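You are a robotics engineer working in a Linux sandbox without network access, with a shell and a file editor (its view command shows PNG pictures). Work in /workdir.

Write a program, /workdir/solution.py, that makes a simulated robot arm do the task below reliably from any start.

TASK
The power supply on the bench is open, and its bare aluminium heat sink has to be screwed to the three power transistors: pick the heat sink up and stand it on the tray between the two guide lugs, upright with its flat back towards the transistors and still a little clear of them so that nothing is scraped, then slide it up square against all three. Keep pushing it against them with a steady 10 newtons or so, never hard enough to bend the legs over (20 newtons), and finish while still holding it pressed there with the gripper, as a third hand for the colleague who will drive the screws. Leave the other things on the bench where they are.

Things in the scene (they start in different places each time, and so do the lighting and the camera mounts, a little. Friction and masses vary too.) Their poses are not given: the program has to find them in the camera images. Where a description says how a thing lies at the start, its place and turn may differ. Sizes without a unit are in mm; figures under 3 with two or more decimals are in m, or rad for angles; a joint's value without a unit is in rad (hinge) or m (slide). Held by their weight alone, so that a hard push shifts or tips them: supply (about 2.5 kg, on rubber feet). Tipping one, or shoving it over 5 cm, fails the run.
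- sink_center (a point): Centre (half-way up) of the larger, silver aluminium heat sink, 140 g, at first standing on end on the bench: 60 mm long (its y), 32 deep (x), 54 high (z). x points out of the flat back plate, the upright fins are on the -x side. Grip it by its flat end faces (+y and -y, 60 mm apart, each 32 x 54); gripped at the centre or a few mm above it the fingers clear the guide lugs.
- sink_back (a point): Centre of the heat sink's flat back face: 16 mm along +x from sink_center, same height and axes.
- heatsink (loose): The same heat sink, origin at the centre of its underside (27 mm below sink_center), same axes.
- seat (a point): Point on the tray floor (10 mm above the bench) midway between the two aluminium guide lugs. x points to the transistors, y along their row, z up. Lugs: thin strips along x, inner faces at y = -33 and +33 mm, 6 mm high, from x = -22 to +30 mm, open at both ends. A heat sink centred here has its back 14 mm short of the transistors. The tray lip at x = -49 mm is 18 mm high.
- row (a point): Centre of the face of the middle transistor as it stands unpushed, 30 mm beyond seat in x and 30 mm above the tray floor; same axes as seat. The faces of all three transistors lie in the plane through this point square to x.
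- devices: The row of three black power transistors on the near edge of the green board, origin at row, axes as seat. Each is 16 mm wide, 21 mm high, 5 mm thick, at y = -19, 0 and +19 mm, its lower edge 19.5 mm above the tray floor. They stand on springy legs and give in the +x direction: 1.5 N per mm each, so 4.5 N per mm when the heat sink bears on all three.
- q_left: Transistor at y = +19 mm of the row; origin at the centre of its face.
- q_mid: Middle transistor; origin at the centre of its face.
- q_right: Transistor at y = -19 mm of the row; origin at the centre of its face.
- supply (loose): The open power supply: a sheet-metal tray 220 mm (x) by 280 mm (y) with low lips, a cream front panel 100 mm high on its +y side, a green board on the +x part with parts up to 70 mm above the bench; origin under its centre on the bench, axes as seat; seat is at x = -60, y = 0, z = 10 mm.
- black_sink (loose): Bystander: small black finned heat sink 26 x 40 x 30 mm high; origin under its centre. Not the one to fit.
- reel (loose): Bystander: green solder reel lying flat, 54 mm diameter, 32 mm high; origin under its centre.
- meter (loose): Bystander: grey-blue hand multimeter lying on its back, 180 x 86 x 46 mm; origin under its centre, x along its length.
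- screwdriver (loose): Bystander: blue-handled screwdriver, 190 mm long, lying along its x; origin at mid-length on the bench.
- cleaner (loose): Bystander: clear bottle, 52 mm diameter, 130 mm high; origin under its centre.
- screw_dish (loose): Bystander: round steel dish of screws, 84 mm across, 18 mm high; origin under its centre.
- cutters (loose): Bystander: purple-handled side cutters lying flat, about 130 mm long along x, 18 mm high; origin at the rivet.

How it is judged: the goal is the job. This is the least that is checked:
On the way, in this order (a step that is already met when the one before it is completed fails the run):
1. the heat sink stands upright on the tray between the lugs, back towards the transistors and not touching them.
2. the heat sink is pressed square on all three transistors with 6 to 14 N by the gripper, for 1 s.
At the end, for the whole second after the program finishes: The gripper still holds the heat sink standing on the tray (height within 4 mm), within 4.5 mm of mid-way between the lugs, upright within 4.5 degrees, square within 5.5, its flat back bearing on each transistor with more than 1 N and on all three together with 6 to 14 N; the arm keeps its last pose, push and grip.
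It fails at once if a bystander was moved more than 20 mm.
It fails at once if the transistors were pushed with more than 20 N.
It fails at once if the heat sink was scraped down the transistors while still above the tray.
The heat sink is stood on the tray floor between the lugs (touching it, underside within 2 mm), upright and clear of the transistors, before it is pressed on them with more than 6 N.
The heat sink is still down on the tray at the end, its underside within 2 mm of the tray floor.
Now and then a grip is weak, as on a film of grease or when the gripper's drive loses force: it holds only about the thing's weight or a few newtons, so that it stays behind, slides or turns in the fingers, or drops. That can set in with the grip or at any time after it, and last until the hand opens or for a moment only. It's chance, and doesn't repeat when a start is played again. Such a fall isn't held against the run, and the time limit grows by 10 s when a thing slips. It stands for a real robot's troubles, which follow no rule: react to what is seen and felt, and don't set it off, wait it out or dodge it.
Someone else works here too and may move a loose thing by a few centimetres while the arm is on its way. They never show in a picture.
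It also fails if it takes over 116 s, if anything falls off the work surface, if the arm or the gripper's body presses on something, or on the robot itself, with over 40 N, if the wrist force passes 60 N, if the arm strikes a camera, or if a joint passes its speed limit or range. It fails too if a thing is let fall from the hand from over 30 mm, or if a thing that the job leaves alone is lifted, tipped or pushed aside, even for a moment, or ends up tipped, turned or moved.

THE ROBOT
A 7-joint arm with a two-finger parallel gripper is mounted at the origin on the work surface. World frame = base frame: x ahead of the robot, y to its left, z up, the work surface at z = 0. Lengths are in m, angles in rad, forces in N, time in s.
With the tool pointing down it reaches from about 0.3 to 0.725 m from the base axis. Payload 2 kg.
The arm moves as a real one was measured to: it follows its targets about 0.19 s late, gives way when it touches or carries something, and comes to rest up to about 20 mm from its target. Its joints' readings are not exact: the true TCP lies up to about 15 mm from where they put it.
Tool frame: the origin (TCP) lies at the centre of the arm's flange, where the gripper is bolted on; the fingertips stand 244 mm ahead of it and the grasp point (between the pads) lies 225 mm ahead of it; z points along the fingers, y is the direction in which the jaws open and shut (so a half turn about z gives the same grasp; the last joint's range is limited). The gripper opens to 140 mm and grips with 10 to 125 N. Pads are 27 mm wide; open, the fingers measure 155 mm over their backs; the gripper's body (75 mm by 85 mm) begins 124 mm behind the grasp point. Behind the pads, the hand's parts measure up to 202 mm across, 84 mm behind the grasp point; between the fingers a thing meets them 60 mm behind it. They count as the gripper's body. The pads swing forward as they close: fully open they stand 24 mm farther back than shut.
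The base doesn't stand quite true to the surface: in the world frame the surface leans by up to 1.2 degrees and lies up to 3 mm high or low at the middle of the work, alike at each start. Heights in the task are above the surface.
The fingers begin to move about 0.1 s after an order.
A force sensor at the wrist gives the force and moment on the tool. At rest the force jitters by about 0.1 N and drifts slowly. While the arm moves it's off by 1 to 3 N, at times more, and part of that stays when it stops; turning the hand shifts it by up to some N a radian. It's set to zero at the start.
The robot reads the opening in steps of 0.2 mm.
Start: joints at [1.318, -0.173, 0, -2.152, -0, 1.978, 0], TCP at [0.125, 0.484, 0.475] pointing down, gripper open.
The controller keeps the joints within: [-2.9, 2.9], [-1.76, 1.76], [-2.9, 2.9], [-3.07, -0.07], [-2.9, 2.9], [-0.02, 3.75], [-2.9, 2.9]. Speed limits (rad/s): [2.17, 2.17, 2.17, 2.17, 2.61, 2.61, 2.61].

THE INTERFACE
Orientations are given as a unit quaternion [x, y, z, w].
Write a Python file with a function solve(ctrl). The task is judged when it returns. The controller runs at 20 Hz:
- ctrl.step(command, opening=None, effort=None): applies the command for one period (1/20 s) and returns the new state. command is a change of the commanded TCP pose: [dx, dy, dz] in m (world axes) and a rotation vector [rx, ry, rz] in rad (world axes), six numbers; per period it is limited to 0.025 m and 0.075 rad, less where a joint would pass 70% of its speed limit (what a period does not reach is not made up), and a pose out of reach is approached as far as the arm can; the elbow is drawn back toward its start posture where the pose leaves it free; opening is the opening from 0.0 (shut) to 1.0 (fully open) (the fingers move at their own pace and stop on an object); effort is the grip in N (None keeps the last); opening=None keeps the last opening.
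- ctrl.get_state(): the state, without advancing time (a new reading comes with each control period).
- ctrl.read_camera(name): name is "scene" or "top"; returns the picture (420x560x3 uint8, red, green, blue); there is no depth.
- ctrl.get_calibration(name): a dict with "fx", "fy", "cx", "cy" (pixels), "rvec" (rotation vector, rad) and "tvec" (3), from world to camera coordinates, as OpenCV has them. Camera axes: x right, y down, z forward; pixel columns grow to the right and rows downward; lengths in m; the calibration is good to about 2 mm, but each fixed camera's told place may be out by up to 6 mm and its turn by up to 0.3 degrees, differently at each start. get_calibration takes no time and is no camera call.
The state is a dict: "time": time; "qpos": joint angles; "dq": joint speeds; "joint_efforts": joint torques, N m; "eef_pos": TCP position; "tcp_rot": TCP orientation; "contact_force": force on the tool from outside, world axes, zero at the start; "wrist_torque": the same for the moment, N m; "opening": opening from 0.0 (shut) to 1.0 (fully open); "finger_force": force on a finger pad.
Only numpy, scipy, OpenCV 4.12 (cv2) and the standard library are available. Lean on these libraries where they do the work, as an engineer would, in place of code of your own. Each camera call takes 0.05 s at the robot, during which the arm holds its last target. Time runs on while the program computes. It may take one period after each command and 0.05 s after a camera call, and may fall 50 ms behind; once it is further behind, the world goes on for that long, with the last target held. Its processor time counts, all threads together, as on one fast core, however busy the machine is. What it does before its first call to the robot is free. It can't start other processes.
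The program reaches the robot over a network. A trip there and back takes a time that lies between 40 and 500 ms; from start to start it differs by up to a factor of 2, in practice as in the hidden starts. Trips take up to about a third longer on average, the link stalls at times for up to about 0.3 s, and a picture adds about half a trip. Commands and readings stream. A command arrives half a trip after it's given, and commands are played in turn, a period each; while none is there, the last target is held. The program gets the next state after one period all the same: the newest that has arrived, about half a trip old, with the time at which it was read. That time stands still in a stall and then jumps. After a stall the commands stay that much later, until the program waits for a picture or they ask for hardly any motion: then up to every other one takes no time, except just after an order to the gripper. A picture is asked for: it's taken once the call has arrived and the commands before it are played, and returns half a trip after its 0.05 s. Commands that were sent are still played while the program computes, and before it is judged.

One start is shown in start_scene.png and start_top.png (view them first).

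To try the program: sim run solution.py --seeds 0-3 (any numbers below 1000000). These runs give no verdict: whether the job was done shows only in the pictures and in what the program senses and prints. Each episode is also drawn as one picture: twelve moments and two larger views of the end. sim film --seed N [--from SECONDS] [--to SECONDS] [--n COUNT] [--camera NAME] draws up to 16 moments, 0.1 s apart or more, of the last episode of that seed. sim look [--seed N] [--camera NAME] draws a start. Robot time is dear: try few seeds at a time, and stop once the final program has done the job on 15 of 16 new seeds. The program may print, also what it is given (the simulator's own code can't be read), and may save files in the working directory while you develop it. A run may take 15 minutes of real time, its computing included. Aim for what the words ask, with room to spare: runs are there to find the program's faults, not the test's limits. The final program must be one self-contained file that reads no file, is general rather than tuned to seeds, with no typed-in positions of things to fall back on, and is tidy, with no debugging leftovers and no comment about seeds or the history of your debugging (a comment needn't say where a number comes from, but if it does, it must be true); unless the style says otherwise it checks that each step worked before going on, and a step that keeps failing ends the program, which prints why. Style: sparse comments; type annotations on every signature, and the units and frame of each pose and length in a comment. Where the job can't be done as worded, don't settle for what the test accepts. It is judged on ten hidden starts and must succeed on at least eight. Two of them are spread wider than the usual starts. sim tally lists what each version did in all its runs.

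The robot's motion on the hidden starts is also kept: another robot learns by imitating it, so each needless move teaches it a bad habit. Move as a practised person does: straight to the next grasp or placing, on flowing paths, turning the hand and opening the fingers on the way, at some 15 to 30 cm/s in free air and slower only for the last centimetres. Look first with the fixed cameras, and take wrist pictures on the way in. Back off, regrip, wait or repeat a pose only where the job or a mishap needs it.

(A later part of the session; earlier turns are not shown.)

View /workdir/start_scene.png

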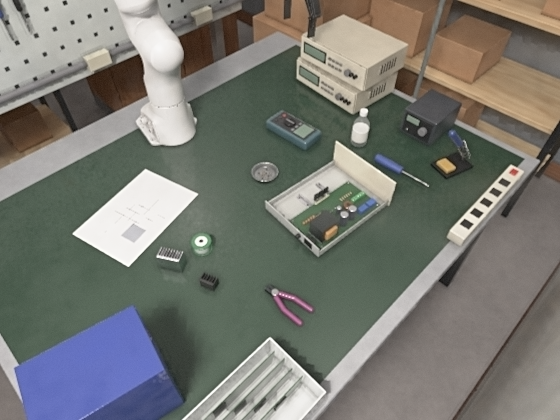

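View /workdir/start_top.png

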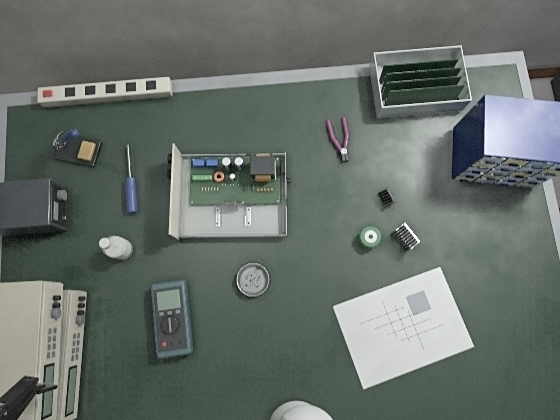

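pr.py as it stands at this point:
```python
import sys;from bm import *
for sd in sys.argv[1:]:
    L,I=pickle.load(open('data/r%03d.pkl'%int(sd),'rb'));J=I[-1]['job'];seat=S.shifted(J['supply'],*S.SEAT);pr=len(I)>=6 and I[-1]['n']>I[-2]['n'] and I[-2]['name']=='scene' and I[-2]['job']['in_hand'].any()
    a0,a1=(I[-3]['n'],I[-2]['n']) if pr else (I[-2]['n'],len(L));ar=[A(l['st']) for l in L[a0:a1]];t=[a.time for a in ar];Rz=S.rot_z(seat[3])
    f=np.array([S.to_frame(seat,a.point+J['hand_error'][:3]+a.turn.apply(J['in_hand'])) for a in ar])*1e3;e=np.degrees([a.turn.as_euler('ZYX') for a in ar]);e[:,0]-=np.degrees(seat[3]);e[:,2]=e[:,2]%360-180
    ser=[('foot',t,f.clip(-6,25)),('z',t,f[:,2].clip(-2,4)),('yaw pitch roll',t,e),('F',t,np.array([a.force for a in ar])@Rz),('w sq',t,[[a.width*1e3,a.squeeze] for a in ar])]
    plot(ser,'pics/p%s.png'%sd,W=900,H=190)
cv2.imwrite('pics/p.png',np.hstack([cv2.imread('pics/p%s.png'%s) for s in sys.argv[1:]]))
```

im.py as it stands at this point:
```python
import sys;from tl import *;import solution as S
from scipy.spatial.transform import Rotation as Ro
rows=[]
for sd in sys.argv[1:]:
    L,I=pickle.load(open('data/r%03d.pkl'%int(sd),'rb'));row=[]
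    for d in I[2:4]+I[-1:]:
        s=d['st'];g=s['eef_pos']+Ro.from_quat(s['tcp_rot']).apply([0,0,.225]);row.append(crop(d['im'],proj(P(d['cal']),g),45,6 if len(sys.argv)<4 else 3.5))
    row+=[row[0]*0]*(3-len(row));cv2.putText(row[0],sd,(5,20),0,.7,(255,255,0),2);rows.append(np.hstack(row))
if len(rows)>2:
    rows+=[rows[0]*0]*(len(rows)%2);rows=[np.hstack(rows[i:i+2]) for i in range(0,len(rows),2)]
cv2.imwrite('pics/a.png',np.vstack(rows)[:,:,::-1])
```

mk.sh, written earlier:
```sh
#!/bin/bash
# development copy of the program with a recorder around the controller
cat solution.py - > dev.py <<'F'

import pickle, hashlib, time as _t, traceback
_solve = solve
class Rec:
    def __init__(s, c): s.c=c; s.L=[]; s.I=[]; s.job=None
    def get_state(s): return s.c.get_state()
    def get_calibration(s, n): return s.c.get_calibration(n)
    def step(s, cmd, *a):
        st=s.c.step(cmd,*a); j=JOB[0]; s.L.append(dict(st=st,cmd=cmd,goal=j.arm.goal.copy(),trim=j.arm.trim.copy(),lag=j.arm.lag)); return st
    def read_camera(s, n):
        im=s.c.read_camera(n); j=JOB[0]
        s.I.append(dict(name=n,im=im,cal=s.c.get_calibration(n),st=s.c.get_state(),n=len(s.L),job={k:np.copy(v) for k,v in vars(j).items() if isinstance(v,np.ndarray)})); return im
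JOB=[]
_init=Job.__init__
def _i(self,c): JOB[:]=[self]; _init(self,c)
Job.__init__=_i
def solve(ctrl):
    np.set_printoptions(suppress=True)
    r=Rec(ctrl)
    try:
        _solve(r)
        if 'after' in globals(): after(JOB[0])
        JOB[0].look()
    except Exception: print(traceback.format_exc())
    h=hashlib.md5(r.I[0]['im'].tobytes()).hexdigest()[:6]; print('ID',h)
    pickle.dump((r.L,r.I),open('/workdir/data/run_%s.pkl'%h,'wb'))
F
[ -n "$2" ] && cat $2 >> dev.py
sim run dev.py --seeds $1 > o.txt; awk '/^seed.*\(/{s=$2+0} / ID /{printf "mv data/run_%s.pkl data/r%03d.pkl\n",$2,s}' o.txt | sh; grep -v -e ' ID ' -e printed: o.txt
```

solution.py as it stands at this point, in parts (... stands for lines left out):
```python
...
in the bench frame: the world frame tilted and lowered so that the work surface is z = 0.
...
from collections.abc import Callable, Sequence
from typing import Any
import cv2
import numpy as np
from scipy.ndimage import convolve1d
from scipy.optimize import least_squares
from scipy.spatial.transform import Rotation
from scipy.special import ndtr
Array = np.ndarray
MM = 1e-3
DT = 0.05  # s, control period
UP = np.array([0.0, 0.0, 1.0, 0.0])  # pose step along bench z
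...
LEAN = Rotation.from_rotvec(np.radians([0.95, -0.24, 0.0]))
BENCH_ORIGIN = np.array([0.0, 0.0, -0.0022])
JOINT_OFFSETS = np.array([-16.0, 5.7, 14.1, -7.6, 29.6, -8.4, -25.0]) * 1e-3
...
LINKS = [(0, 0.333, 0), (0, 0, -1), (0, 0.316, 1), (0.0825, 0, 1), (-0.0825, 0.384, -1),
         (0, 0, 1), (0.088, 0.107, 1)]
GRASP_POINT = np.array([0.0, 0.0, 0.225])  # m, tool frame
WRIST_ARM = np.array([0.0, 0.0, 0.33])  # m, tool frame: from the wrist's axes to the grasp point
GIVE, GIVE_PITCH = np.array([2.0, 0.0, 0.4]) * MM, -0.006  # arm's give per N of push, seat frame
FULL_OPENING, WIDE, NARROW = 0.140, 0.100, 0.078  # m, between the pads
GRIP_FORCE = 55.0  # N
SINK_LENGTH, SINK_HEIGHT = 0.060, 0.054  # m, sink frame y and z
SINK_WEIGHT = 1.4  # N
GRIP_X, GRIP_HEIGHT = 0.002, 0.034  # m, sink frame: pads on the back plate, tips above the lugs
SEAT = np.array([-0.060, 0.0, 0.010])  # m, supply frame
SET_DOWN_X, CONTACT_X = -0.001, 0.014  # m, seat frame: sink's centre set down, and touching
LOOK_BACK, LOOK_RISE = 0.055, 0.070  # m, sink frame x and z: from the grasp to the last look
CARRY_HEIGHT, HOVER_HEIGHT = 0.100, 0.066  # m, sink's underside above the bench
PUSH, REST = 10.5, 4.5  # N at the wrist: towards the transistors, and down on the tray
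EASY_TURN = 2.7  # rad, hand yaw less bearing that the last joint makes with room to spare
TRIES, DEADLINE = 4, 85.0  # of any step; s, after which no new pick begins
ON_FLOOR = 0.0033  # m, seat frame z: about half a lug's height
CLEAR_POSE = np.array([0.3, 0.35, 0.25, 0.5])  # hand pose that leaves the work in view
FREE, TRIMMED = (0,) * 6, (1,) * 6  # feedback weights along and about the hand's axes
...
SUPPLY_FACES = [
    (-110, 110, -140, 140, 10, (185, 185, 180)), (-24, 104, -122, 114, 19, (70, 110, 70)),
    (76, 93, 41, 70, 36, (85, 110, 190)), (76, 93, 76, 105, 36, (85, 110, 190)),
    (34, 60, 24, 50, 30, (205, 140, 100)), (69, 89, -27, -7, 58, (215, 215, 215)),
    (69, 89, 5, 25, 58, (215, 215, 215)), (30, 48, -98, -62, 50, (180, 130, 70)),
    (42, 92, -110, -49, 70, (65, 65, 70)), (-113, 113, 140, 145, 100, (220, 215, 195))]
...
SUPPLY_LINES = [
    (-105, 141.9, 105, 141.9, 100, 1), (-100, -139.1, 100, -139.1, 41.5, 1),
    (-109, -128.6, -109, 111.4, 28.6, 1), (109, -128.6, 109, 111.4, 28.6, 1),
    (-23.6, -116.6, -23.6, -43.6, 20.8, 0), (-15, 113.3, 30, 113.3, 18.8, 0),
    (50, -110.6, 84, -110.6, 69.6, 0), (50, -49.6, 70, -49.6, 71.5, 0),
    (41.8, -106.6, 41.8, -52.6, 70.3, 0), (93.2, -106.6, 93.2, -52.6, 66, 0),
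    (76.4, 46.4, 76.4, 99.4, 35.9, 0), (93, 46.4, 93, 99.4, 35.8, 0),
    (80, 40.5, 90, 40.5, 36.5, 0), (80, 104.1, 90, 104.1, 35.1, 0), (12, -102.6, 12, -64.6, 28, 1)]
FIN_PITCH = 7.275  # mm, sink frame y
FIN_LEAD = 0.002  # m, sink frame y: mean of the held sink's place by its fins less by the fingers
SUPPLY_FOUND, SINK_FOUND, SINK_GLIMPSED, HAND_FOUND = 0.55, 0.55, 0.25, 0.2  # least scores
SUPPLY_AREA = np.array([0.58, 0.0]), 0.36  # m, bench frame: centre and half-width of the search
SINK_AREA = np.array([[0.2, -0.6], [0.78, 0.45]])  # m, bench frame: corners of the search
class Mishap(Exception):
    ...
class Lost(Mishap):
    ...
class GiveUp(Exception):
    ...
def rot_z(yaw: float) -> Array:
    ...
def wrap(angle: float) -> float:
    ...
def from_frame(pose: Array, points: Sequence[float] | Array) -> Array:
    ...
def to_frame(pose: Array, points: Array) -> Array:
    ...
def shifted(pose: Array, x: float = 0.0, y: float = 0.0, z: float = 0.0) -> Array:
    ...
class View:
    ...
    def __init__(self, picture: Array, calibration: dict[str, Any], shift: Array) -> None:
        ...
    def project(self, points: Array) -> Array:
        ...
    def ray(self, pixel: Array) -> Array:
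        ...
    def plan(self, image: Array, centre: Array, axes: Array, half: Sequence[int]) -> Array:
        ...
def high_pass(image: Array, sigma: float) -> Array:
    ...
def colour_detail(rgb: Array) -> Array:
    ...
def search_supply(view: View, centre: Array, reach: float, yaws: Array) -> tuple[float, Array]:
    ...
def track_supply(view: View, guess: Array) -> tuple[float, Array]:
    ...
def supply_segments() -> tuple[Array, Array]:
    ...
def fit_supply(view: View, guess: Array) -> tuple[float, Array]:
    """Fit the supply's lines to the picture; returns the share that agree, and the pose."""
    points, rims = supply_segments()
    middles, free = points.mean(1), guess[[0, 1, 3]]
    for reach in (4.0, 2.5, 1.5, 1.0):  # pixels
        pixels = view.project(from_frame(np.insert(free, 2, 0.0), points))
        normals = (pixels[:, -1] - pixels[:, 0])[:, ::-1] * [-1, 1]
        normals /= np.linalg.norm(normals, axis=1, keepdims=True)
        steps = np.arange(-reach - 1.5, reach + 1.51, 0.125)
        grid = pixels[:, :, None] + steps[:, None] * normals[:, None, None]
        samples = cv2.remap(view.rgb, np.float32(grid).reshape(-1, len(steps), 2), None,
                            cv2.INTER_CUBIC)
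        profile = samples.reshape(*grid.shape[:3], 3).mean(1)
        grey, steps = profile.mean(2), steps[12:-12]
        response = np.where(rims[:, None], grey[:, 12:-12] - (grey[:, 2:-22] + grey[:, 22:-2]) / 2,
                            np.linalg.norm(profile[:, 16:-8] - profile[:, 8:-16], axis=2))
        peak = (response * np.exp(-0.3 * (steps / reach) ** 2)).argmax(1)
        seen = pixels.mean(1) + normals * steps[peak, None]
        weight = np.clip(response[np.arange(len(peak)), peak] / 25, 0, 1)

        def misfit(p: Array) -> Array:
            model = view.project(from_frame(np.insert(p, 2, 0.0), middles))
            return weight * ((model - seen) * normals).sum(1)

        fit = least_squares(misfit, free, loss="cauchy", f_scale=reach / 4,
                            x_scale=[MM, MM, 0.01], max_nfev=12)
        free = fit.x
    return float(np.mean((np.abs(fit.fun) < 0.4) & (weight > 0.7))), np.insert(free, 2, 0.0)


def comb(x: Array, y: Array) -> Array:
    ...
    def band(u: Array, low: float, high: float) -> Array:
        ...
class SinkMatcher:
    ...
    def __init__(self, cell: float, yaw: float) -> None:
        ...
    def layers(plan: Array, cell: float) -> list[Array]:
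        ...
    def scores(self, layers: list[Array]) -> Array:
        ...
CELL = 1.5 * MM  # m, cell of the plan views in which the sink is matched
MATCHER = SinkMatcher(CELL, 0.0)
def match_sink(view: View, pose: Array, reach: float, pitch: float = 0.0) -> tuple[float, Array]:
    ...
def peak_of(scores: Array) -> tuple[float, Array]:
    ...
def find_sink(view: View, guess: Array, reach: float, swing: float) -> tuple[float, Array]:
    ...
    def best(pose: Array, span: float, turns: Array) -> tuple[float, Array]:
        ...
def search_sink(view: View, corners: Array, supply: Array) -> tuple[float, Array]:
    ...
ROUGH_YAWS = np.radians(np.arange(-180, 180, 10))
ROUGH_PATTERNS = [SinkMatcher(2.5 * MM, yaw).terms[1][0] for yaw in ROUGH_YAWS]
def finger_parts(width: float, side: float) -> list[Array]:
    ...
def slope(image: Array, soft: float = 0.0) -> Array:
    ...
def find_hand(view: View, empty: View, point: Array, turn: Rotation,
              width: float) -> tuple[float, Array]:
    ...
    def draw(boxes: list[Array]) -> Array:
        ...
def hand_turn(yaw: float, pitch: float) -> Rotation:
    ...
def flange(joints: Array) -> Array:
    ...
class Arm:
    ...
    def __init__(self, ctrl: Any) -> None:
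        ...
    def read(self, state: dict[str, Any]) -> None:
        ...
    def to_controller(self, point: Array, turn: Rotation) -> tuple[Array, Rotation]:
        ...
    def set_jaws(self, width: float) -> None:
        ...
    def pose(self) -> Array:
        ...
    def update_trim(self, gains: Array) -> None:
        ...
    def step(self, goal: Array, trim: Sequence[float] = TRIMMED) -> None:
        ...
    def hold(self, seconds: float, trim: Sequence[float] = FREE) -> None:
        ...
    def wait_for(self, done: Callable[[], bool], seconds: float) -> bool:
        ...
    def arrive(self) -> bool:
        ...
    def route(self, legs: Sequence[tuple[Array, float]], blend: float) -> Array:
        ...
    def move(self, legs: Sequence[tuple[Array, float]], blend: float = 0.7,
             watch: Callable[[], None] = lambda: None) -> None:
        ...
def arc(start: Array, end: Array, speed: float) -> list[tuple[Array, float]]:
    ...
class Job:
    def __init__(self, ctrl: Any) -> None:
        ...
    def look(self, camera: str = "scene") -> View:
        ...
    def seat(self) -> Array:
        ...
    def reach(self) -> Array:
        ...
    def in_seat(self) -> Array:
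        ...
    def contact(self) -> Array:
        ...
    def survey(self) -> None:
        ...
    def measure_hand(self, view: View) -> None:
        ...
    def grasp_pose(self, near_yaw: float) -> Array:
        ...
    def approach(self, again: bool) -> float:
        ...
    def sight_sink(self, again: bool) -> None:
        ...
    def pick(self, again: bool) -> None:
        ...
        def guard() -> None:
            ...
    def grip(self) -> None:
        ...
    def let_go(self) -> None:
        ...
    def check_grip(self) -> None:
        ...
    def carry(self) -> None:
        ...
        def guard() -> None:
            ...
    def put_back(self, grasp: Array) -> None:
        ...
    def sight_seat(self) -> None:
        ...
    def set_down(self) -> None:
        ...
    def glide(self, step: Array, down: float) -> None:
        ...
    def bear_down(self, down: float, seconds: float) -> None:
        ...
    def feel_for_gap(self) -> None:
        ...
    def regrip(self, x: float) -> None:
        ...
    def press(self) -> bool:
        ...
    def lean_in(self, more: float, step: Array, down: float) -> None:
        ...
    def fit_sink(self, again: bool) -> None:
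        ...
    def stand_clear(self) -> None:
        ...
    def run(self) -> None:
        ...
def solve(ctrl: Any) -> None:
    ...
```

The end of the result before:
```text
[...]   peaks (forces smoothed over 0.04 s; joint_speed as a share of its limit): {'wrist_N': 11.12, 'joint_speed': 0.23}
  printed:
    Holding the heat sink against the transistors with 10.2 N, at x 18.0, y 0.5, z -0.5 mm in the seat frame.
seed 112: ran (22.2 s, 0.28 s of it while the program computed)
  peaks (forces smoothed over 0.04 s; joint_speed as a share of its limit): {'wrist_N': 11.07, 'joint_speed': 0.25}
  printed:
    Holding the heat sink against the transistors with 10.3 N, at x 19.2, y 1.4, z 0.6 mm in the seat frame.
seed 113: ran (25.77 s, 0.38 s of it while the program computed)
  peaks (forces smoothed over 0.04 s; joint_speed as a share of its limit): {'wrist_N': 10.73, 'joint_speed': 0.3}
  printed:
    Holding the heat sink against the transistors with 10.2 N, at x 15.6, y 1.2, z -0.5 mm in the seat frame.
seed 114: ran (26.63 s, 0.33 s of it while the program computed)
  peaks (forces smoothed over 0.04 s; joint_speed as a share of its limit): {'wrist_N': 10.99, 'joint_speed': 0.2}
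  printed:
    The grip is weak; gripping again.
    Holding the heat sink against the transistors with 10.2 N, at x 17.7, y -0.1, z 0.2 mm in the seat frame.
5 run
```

```bash
cd /workdir && SRC=dbg_solution.py ./mk.sh 110 probe.py && python pr.py 110 && python im.py 110
```

```text
seed 110: ran (41.3 s, 0.47 s of it while the program computed)
  peaks (forces smoothed over 0.04 s; joint_speed as a share of its limit): {'wrist_N': 11.58, 'joint_speed': 0.39}
    survey 0.74 0.65 [0.6829 0.0046 0.     0.0009] [ 0.485  -0.3331  0.      2.698 ] 0.77
      hand 0.45 [-0.7  4.2  0. ]
    look 7.225 0.66 0.78 [ 0.8  5.   0.  15. ] 14.658284288139816
    grip 12.4583 [-4.  -1.2  2.1] 0.058368 55.368525981903076 [ 155.2    0.2 -179.8]
    hover 17.6167 0.61 [-0.  -0.6  0.   2.4]
      hand 0.49 [-0.8 -2.1 -0. ]
      sink 0.42 4.7 2.0
    landed 20.2083 [ 1.9 -1.5  5.6] [[-0.4, -0.4, 22.4], [0.9, -1.5, 14.7], [1.3, -1.7, 9.6], [1.9, -1.5, 5.6]] [  0.3   0.3 179.8] False
    The heat sink came down too high; feeling for the lugs.
      touch 1.0 True [1.8 2.7 1. ] [-2.9 -2.7 17.1]
      eased 24.175 [2.5 5.2 1.1] [-0.7 -0.6  5.5]
    pressed 28.9833 [-10.1  -0.1   5. ] 17.7 17.0 [19.1  5.1  1.6] [  0.1  -1.1 179.6] 0.058368 55.78823804855347
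    The heat sink is held against the transistors.
      y err: hand 0.7 sink 2.7
    PROBE [[12.9, 5.5, 1.2], [10.7, -0.9, 1.1]] gap 6.5 centre 2.3
seed 110 drawn, picture: /workdir/pics/film_116_110.png
1 run
```

View /workdir/pics/p.png

View /workdir/pics/a.png

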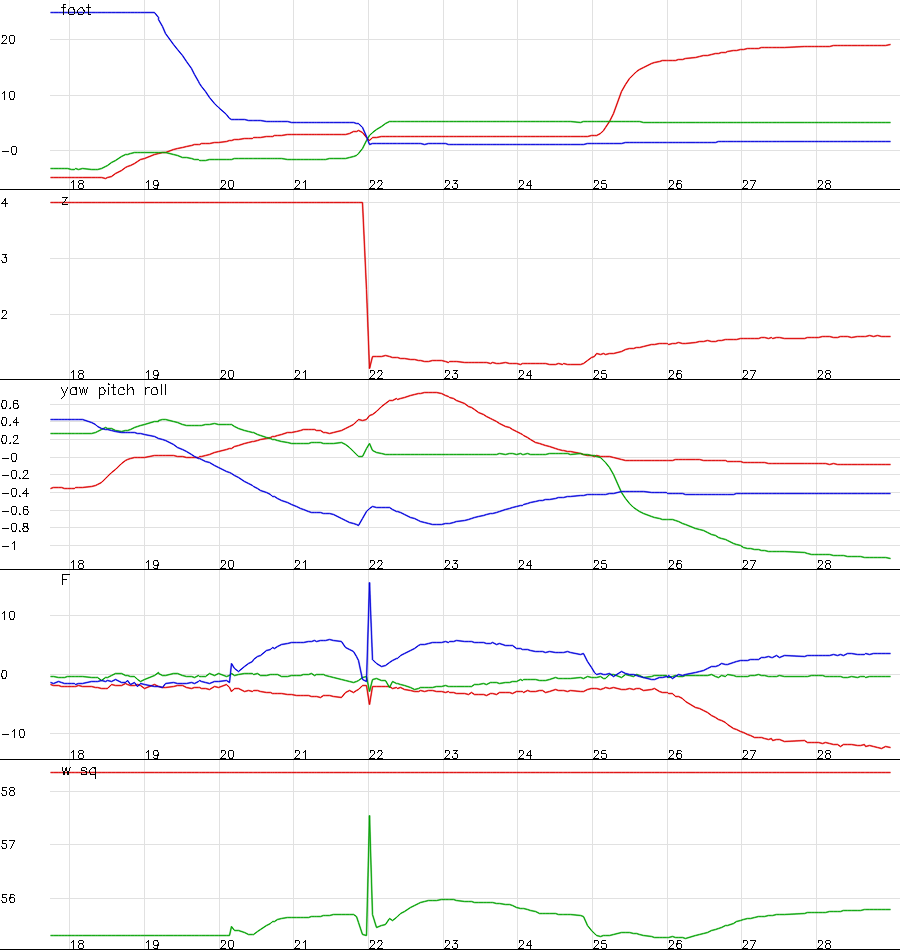

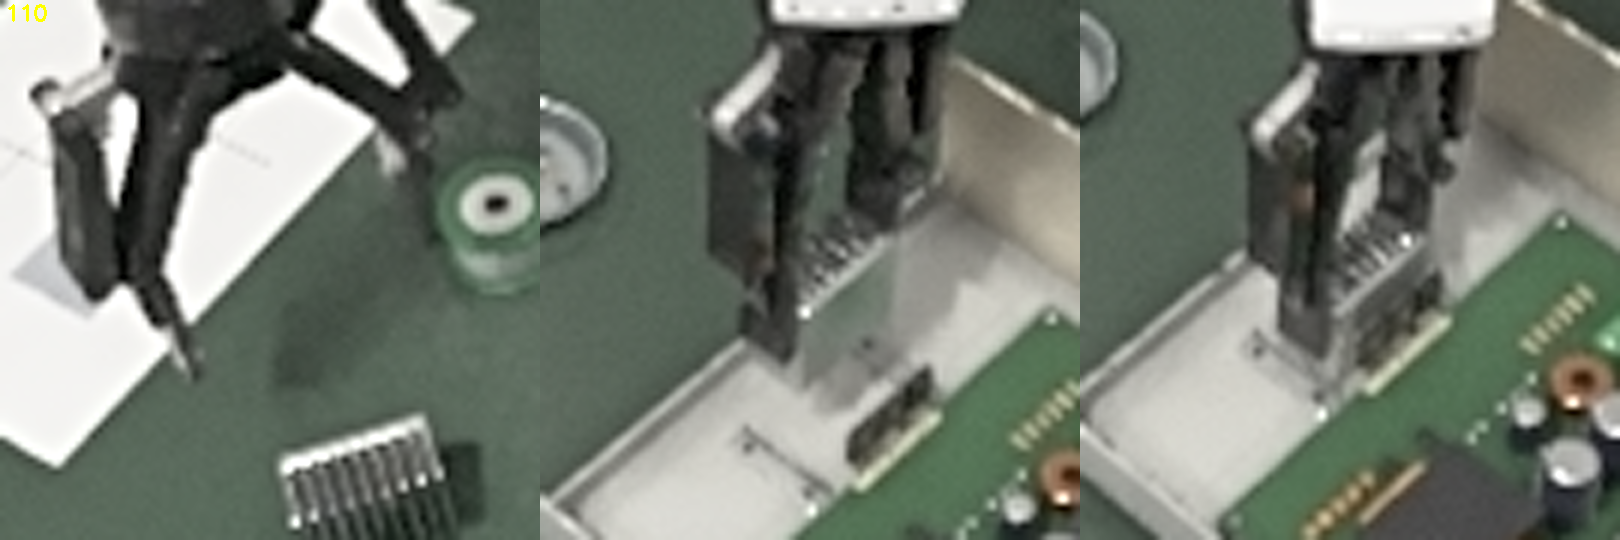

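```bash
cd /workdir && cat off.py; ls data | tr '\n' ' '; cat > off2.py <<'EOF'
import glob,pickle,numpy as np,solution as S
np.set_printoptions(suppress=True)
for f in sorted(glob.glob('data/r[0-9]*.pkl')):
    try: L,I=pickle.load(open(f,'rb'))
    except Exception as e: continue
    if I[0].get('name')!='top': continue
    top=S.View(I[0]['im'],I[0]['cal'],np.zeros(3));sc=S.View(I[1]['im'],I[1]['cal'],np.zeros(3))
    a,p=S.search_supply(top,*S.SUPPLY_AREA,np.radians(np.arange(-50,51,5)));b,q=S.track_supply(sc,p)
    s,k=S.search_sink(top,S.SINK_AREA,p)
    wrong=max(S.fit_supply(sc,q+[dx,dy,0,0])[0] for dx,dy in[(.04,0),(-.04,0),(0,.04),(0,-.04)])
    print(f,'%.2f %.2f sink %.2f wrong %.2f'%(a,b,s,wrong),p.round(3),k.round(2),((q-p)*1e3).round(1))
EOF
python off2.py
```

```text
import pickle,glob,time,numpy as np,cv2,solution as S
cv2.setNumThreads(1);np.set_printoptions(suppress=True)
class C:
    def __init__(s,d): s.d=d
    def get_state(s): return s.d['state']
    def read_camera(s,n): return s.d[n]
    def get_calibration(s,n): return s.d[n+'_cal']
for f in sorted(glob.glob('data/s0*')):
    j=S.Job(C(pickle.load(open(f,'rb'))));t=time.process_time();j.survey();print(f,round(time.process_time()-t,2))
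ba.pkl old p.npy poses.pkl r002.pkl r003.pkl r004.pkl r005.pkl r006.pkl r007.pkl r008.pkl r009.pkl r010.pkl r011.pkl r012.pkl r013.pkl r014.pkl r015.pkl r016.pkl r017.pkl r018.pkl r019.pkl r020.pkl r021.pkl r022.pkl r043.pkl r044.pkl r046.pkl r051.pkl r052.pkl r057.pkl r060.pkl r061.pkl r104.pkl r105.pkl r110.pkl s000.pkl s001.pkl s002.pkl s003.pkl s004.pkl s005.pkl s006.pkl s007.pkl s008.pkl s009.pkl s010.pkl s011.pkl s012.pkl s013.pkl s014.pkl s015.pkl s016.pkl s017.pkl s018.pkl s019.pkl s020.pkl s021.pkl s022.pkl s023.pkl sinks.pkl t1.pkl t2.pkl v3 v4 data/r002.pkl 0.97 0.94 sink 0.81 wrong 0.58 [ 0.54  -0.029  0.    -0.207] [ 0.62 -0.31  0.   -0.49] [-6.8  2.8  0.   3.6]
data/r003.pkl 0.90 0.94 sink 0.84 wrong 0.52 [0.636 0.006 0.    0.041] [ 0.46 -0.42  0.   -2.73] [0.7 0.7 0.  1.5]
data/r004.pkl 0.74 0.94 sink 0.81 wrong 0.52 [ 0.706 -0.02   0.    -0.214] [ 0.38 -0.33  0.   -2.38] [1.8 3.7 0.  4.5]
data/r005.pkl 0.74 0.87 sink 0.80 wrong 0.52 [ 0.644  0.063  0.    -0.112] [ 0.52 -0.19  0.   -0.5 ] [ 1.7 -2.6  0.   2.1]
data/r006.pkl 0.87 0.97 sink 0.86 wrong 0.55 [ 0.502  0.116  0.    -0.06 ] [ 0.52 -0.23  0.   -0.57] [ 3.9  1.1  0.  -0.5]
data/r007.pkl 0.90 0.97 sink 0.86 wrong 0.55 [ 0.523  0.109  0.    -0.134] [ 0.38 -0.4   0.    0.4 ] [  0.8   4.    0.  -12. ]
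data/r008.pkl 0.94 0.84 sink 0.66 wrong 0.48 [0.562 0.134 0.    0.141] [ 0.53 -0.28  0.    1.36] [10.4 -6.4  0.   3.3]
data/r009.pkl 0.97 0.94 sink 0.77 wrong 0.58 [0.582 0.089 0.    0.133] [ 0.53 -0.17  0.   -0.34] [-9.6  2.   0.   2.2]
data/r010.pkl 0.94 0.90 sink 0.71 wrong 0.52 [ 0.626  0.086  0.    -0.181] [ 0.56 -0.28  0.    0.92] [4.5 5.8 0.  0.4]
data/r011.pkl 0.90 1.00 sink 0.83 wrong 0.52 [ 0.501  0.208  0.    -0.234] [ 0.53 -0.45  0.    2.74] [ 3.3 -5.8  0.  -0.4]
data/r012.pkl 0.97 0.90 sink 0.75 wrong 0.39 [ 0.625  0.196  0.    -0.164] [ 0.47 -0.16  0.    1.16] [  6.6 -10.1   0.    6.5]
data/r013.pkl 1.00 1.00 sink 0.85 wrong 0.55 [ 0.592  0.193  0.    -0.122] [ 0.38 -0.3   0.   -2.6 ] [-4.3 -5.   0.  -0.9]
data/r014.pkl 0.90 0.87 sink 0.73 wrong 0.45 [0.689 0.125 0.    0.183] [ 0.61 -0.32  0.    1.24] [ 0.6 -1.6  0.  -3.2]
data/r015.pkl 0.94 0.97 sink 0.67 wrong 0.61 [ 0.616  0.245  0.    -0.228] [ 0.54 -0.37  0.    1.32] [ 3.7 -4.   0.  -3.6]
data/r016.pkl 0.94 1.00 sink 0.81 wrong 0.52 [ 0.679  0.082  0.    -0.078] [ 0.38 -0.38  0.   -2.9 ] [ 8.6  5.7  0.  -0.7]
data/r017.pkl 0.77 0.87 sink 0.78 wrong 0.52 [ 0.692  0.052  0.    -0.066] [ 0.42 -0.36  0.    0.49] [11.1 -7.   0.   1.8]
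data/r018.pkl 0.74 0.87 sink 0.70 wrong 0.45 [ 0.546  0.011  0.    -0.211] [ 0.55 -0.35  0.   -1.58] [ 8.  -1.8  0.   0.7]
data/r019.pkl 0.90 1.00 sink 0.75 wrong 0.55 [ 0.618  0.068  0.    -0.218] [ 0.46 -0.26  0.    0.12] [-6.9 -4.8  0.  -3.1]
data/r020.pkl 0.77 0.97 sink 0.66 wrong 0.55 [ 0.65  -0.016  0.     0.011] [ 0.49 -0.3   0.    1.43] [ 4.1 -1.2  0.  -4.2]
data/r021.pkl 0.87 0.97 sink 0.82 wrong 0.48 [ 0.532  0.144  0.    -0.209] [ 0.56 -0.39  0.   -1.08] [-7.1 -2.6  0.   0.5]
data/r022.pkl 0.87 0.94 sink 0.72 wrong 0.52 [0.694 0.161 0.    0.073] [ 0.49 -0.24  0.    1.74] [-2.5  3.   0.  -0.9]
data/r043.pkl 0.94 0.84 sink 0.83 wrong 0.42 [0.586 0.02  0.    0.169] [ 0.5  -0.31  0.   -2.93] [ 2.   4.5  0.  -5.5]
data/r044.pkl 0.84 0.97 sink 0.83 wrong 0.55 [0.609 0.114 0.    0.237] [ 0.43 -0.28  0.    2.36] [ 4.1  0.4  0.  -4. ]
data/r046.pkl 0.90 0.94 sink 0.77 wrong 0.48 [0.64  0.034 0.    0.061] [ 0.42 -0.16  0.    0.65] [ 3.3  0.7  0.  -0.4]
data/r051.pkl 0.97 0.94 sink 0.80 wrong 0.55 [ 0.556 -0.033  0.    -0.144] [ 0.58 -0.39  0.    2.92] [ -6.2 -11.1   0.    3.7]
data/r052.pkl 0.94 1.00 sink 0.81 wrong 0.65 [ 0.631  0.044  0.    -0.248] [ 0.42 -0.27  0.   -0.6 ] [2.2 6.4 0.  0.1]
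data/r057.pkl 0.81 0.81 sink 0.64 wrong 0.48 [ 0.662  0.15   0.    -0.082] [ 0.32 -0.31  0.    1.03] [-1.  -5.3  0.  -6.4]
data/r060.pkl 1.00 1.00 sink 0.81 wrong 0.48 [ 0.52  -0.064  0.     0.243] [ 0.61 -0.38  0.    1.  ] [-1.7 -1.   0.  -2.5]
data/r061.pkl 0.81 0.94 sink 0.77 wrong 0.55 [0.648 0.027 0.    0.102] [ 0.52 -0.21  0.    2.45] [ 2.6  5.9  0.  -4.1]
data/r104.pkl 0.94 0.94 sink 0.80 wrong 0.48 [ 0.666  0.109  0.    -0.184] [ 0.56 -0.3   0.   -0.94] [12.3 -6.1  0.  -6. ]
data/r105.pkl 0.71 0.97 sink 0.70 wrong 0.48 [ 0.683  0.171  0.    -0.006] [ 0.43 -0.49  0.   -1.54] [-14.1  -5.7   0.    6.4]
data/r110.pkl 0.74 0.65 sink 0.77 wrong 0.45 [0.674 0.008 0.    0.003] [ 0.48 -0.33  0.    2.7 ] [18.8 -6.9  0.  -1.7]
```

```bash
cd /workdir && cat > off3.py <<'EOF'
import glob,pickle,numpy as np,cv2,solution as S
np.set_printoptions(suppress=True)
L,I=pickle.load(open('data/r110.pkl','rb'));ims=[]
top=S.View(I[0]['im'],I[0]['cal'],np.zeros(3));a,p=S.search_supply(top,*S.SUPPLY_AREA,np.radians(np.arange(-50,51,5)))
sc=S.View(I[1]['im'],I[1]['cal'],np.zeros(3));b,q=S.track_supply(sc,p)
for v,pose in((top,p),(sc,q)):
    c=v.project(pose[:3]).round().astype(int);k=5;h=85
    im=cv2.resize(cv2.getRectSubPix(v.rgb.astype(np.uint8),(2*h+1,2*h+1),tuple(map(float,c))),None,fx=k,fy=k,interpolation=cv2.INTER_CUBIC)
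    for pt in v.project(S.from_frame(pose,S.supply_segments()[0][:,::3].reshape(-1,3))): cv2.circle(im,tuple(np.int32((pt-c+h+.5)*k)),1,(255,0,0),-1)
    ims.append(im)
cv2.imwrite('pics/a.png',np.hstack(ims)[:,:,::-1])
for dz in(-.012,-.006,0,.006,.012):
    v=S.View(I[1]['im'],I[1]['cal'],np.array([0,0,dz]));print(dz,S.track_supply(v,p))
for dr in(-.01,-.005,.005,.01):
  for ax in range(3):
    cal=dict(I[1]['cal']);R=S.Rotation.from_rotvec(np.eye(3)[ax]*dr);cal['rvec']=(R*S.Rotation.from_rotvec(np.ravel(cal['rvec']))).as_rotvec();cal['tvec']=R.apply(np.ravel(cal['tvec']))
    print(dr,ax,round(S.track_supply(S.View(I[1]['im'],cal,np.zeros(3)),p)[0],2))
EOF
python off3.py
```

View /workdir/pics/a.png

```text
-0.012 (0.4838709677419355, array([ 0.69622207, -0.00859921,  0.        ,  0.01046134]))
-0.006 (0.5806451612903226, array([ 0.69303768, -0.00324141,  0.        , -0.01203997]))
0 (0.6451612903225806, array([0.69228806, 0.00111812, 0.        , 0.00087792]))
0.006 (1.0, array([ 0.69035292,  0.00550199,  0.        , -0.00503869]))
0.012 (1.0, array([ 0.68823362,  0.00906717,  0.        , -0.00582228]))
-0.01 0 1.0
-0.01 1 0.71
-0.01 2 0.65
-0.005 0 0.97
-0.005 1 0.68
-0.005 2 0.65
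0.005 0 0.58
0.005 1 0.68
0.005 2 0.65
0.01 0 0.55
0.01 1 0.68
0.01 2 0.68
```

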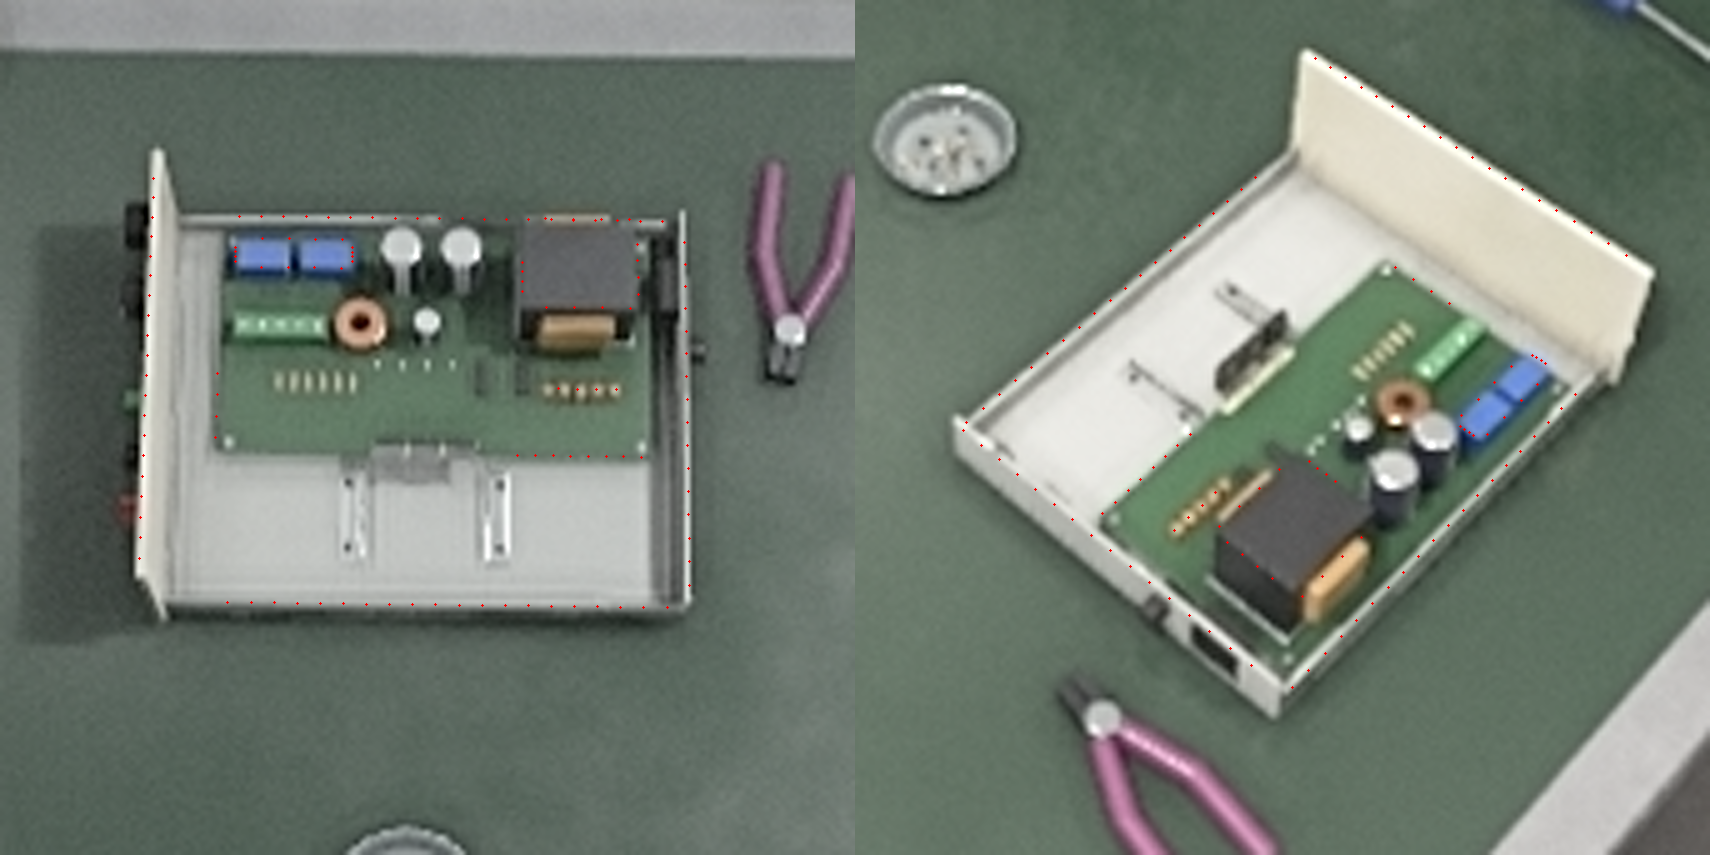

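```bash
cd /workdir && cp solution.py prev_solution.py && python - <<'EOF'
for fn in('solution.py','dbg_solution.py'):
    s=open(fn).read()
    def rep(a,b):
        global s
        assert s.count(a)==1,(a,s.count(a))
        s=s.replace(a,b)
    rep('''    middles, free = points.mean(1), guess[[0, 1, 3]]
    for reach in (4.0, 2.5, 1.5, 1.0):  # pixels
        pixels = view.project(from_frame(np.insert(free, 2, 0.0), points))
''','''    # x, y (m), apparent growth from an error in the camera's range, yaw (rad)
    middles, free = points.mean(1), guess * [1, 1, 0, 1]

    def project(p: Array, model: Array) -> Array:
        return view.project(from_frame(p * [1, 1, 0, 1], model * (1 + p[2])))

    for reach in (4.0, 2.5, 1.5, 1.0):  # pixels
        pixels = project(free, points)
''')
    rep('''            model = view.project(from_frame(np.insert(p, 2, 0.0), middles))
            return weight * ((model - seen) * normals).sum(1)
''','''            return np.append(weight * ((project(p, middles) - seen) * normals).sum(1), 20 * p[2])
''')
    rep('x_scale=[MM, MM, 0.01]','x_scale=[MM, MM, 0.01, 0.01]')
    rep('''    return float(np.mean((np.abs(fit.fun) < 0.4) & (weight > 0.7))), np.insert(free, 2, 0.0)''',
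        '''    return float(np.mean((np.abs(fit.fun[:-1]) < 0.4) & (weight > 0.7))), free * [1, 1, 0, 1]''')
    open(fn,'w').write(s)
EOF
cat > off4.py <<'EOF'
import glob,pickle,numpy as np,solution as S,prev_solution as O
np.set_printoptions(suppress=True,linewidth=150)
for f in sorted(glob.glob('data/r[0-9]*.pkl')):
    L,I=pickle.load(open(f,'rb'));r=[]
    hv=[d for d in I[3:] if d['name']=='scene'][:1]
    for M in(O,S):
        top=M.View(I[0]['im'],I[0]['cal'],np.zeros(3));sc=M.View(I[1]['im'],I[1]['cal'],np.zeros(3))
        a,p=M.search_supply(top,*S.SUPPLY_AREA,np.radians(np.arange(-50,51,5)));b,q=M.track_supply(sc,p)
        c,h=M.track_supply(M.View(hv[0]['im'],hv[0]['cal'],np.zeros(3)),q) if hv else (0,q)
        r.append((a,b,c,p,S.shifted(q,*S.SEAT),S.shifted(h,*S.SEAT)))
    o,n=r
    print(f[5:9],np.round(o[:3],2),np.round(n[:3],2),'top',((n[3]-o[3])*1e3).round(1)[[0,1,3]],'hover',(S.to_frame(o[5],n[5][:3])*1e3).round(1)[:2],'rep old/new',*[(S.to_frame(x[4],x[5][:3])*1e3).round(1)[:2] for x in r])
EOF
python off4.py
```

```text
r002 [0.97 0.94 0.9 ] [0.97 0.94 0.9 ] top [ 0.  -0.1 -0.2] hover [0.1 0.2] rep old/new [-0.  -0.1] [ 0.  -0.1]
r003 [0.9  0.94 0.94] [0.9  1.   0.97] top [0.  0.  0.1] hover [0.2 0.4] rep old/new [0.  0.1] [0.2 0.1]
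r004 [0.74 0.94 0.9 ] [0.87 0.94 0.9 ] top [ 0.3  0.5 -0.9] hover [-0.1 -0.1] rep old/new [ 0.1 -0.1] [ 0.1 -0.1]
r005 [0.74 0.87 0.87] [0.9  0.94 0.84] top [0.2 0.5 0. ] hover [0.2 0.6] rep old/new [-0.1 -0.1] [-0.  -0.2]
r006 [0.87 0.97 0.87] [0.87 0.97 0.87] top [-0.   0.  -0.7] hover [ 0.1 -0.1] rep old/new [-0.  0.] [ 0.1 -0.1]
r007 [0.9  0.97 0.94] [0.94 0.97 0.9 ] top [ 0.1  0.2 -1. ] hover [0.  0.1] rep old/new [ 0.  -0.1] [0.  0.1]
r008 [0.94 0.84 0.77] [0.94 0.97 0.9 ] top [ 0.  -0.1 -0.5] hover [0.4 1.5] rep old/new [-0.1 -0.2] [-0.  -0.1]
r009 [0.97 0.94 0.87] [0.94 0.94 0.87] top [ 0.   0.4 -0.2] hover [0. 0.] rep old/new [0.2 0.2] [0.2 0.2]
r010 [0.94 0.9  0.9 ] [0.94 0.94 0.9 ] top [0.1 0.  0.5] hover [-0.1 -0.1] rep old/new [ 0.1 -0.1] [ 0.  -0.2]
r011 [0.9  1.   0.94] [0.9  1.   0.94] top [-0.   0.1 -0.5] hover [0.  0.1] rep old/new [ 0.  -0.1] [ 0.1 -0.1]
r012 [0.97 0.9  0.81] [0.97 1.   0.94] top [ 0.   0.1 -0.8] hover [0.3 0.8] rep old/new [-0.2 -0. ] [-0.1 -0.2]
r013 [1.   1.   0.94] [1.   1.   0.94] top [-0.1  0.   0.1] hover [0.  0.4] rep old/new [-0.1 -0.1] [-0.1  0.1]
r014 [0.9  0.87 0.84] [0.97 0.9  0.84] top [-0.   0.1  0.3] hover [-0.1 -0.3] rep old/new [ 0.1 -0.2] [ 0.  -0.1]
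r015 [0.94 0.97 0.9 ] [0.94 0.97 0.9 ] top [0.  0.  0.1] hover [0.1 0. ] rep old/new [ 0.  -0.1] [-0.  -0.2]
r016 [0.94 1.   1.  ] [0.94 1.   1.  ] top [0.1 0.  0.7] hover [-0.   0.2] rep old/new [-0.  -0.1] [-0.  -0.1]
r017 [0.77 0.87 0.81] [0.87 0.9  0.81] top [ 0.1  0.7 -3.6] hover [0.  0.2] rep old/new [0.2 0.3] [0.1 0.2]
r018 [0.74 0.87 0.77] [0.94 0.9  0.87] top [0.4 0.6 0.8] hover [0.3 0.2] rep old/new [-0.   0.6] [0.1 0.2]
r019 [0.9  1.   0.97] [1.   1.   0.97] top [0.2 0.1 0.1] hover [-0.  -0.1] rep old/new [-0.1  0.1] [-0.1  0. ]
r020 [0.77 0.97 0.94] [0.77 0.97 0.94] top [-0.4 -0.1  1.1] hover [0.1 0.2] rep old/new [-0.  -0.1] [ 0.1 -0.1]
r021 [0.87 0.97 0.87] [0.87 0.97 0.9 ] top [-0.  -0.   0.4] hover [-0. -0.] rep old/new [ 0.1 -0.3] [0.1 0. ]
r022 [0.87 0.94 0.84] [0.87 0.94 0.87] top [-0.  0.  0.] hover [0.2 0.3] rep old/new [-0.1 -0.1] [0.1 0. ]
r043 [0.94 0.84 0.81] [0.94 0.94 0.9 ] top [-0.   0.1 -0. ] hover [-0.3 -0.6] rep old/new [0.2 0.2] [ 0.1 -0.2]
r044 [0.84 0.97 0.9 ] [0.97 1.   0.9 ] top [ 0.   0.6 -2.4] hover [-0.1 -0.2] rep old/new [-0.   0.1] [-0.1 -0.1]
r046 [0.9  0.94 0.87] [0.9  0.94 0.87] top [ 0.1  0.3 -0.4] hover [0.2 0.1] rep old/new [-0.1  0.1] [0.  0.2]
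r051 [0.97 0.94 0.84] [0.97 0.94 0.77] top [ 0.   0.3 -1. ] hover [-0.1  0.1] rep old/new [0.1 0.2] [-0.1  0.2]
r052 [0.94 1.   0.94] [0.94 1.   0.94] top [0.1 0.1 0.3] hover [0.  0.2] rep old/new [-0.1 -0.1] [-0.1 -0.1]
r057 [0.81 0.81 0.9 ] [0.87 0.9  0.87] top [ 0.2  0.3 -1.2] hover [0.1 0.4] rep old/new [-0.  -0.5] [-0.1 -0.1]
r060 [1.   1.   0.87] [1.  1.  0.9] top [ 0.   0.  -0.2] hover [0.3 0.5] rep old/new [-0.2 -0.3] [0.  0.1]
r061 [0.81 0.94 0.94] [0.81 0.94 0.94] top [-0.  -0.1 -2.5] hover [-0.  -0.1] rep old/new [-0.1 -0.1] [-0.  -0.1]
r104 [0.94 0.94 0.84] [0.97 0.94 0.87] top [ 0.4  0.1 -1.9] hover [0.2 0.4] rep old/new [-0.2 -0.1] [-0.  -0.2]
r105 [0.71 0.97 0.9 ] [0.84 1.   0.94] top [-0.2  0.5  0.8] hover [-0.2 -0.5] rep old/new [ 0.1 -0.2] [ 0.  -0.4]
r110 [0.74 0.65 0.61] [0.84 1.   0.94] top [0.2 0.3 0.9] hover [0.5 1.8] rep old/new [-0.  -0.7] [-0.  -0.2]
```

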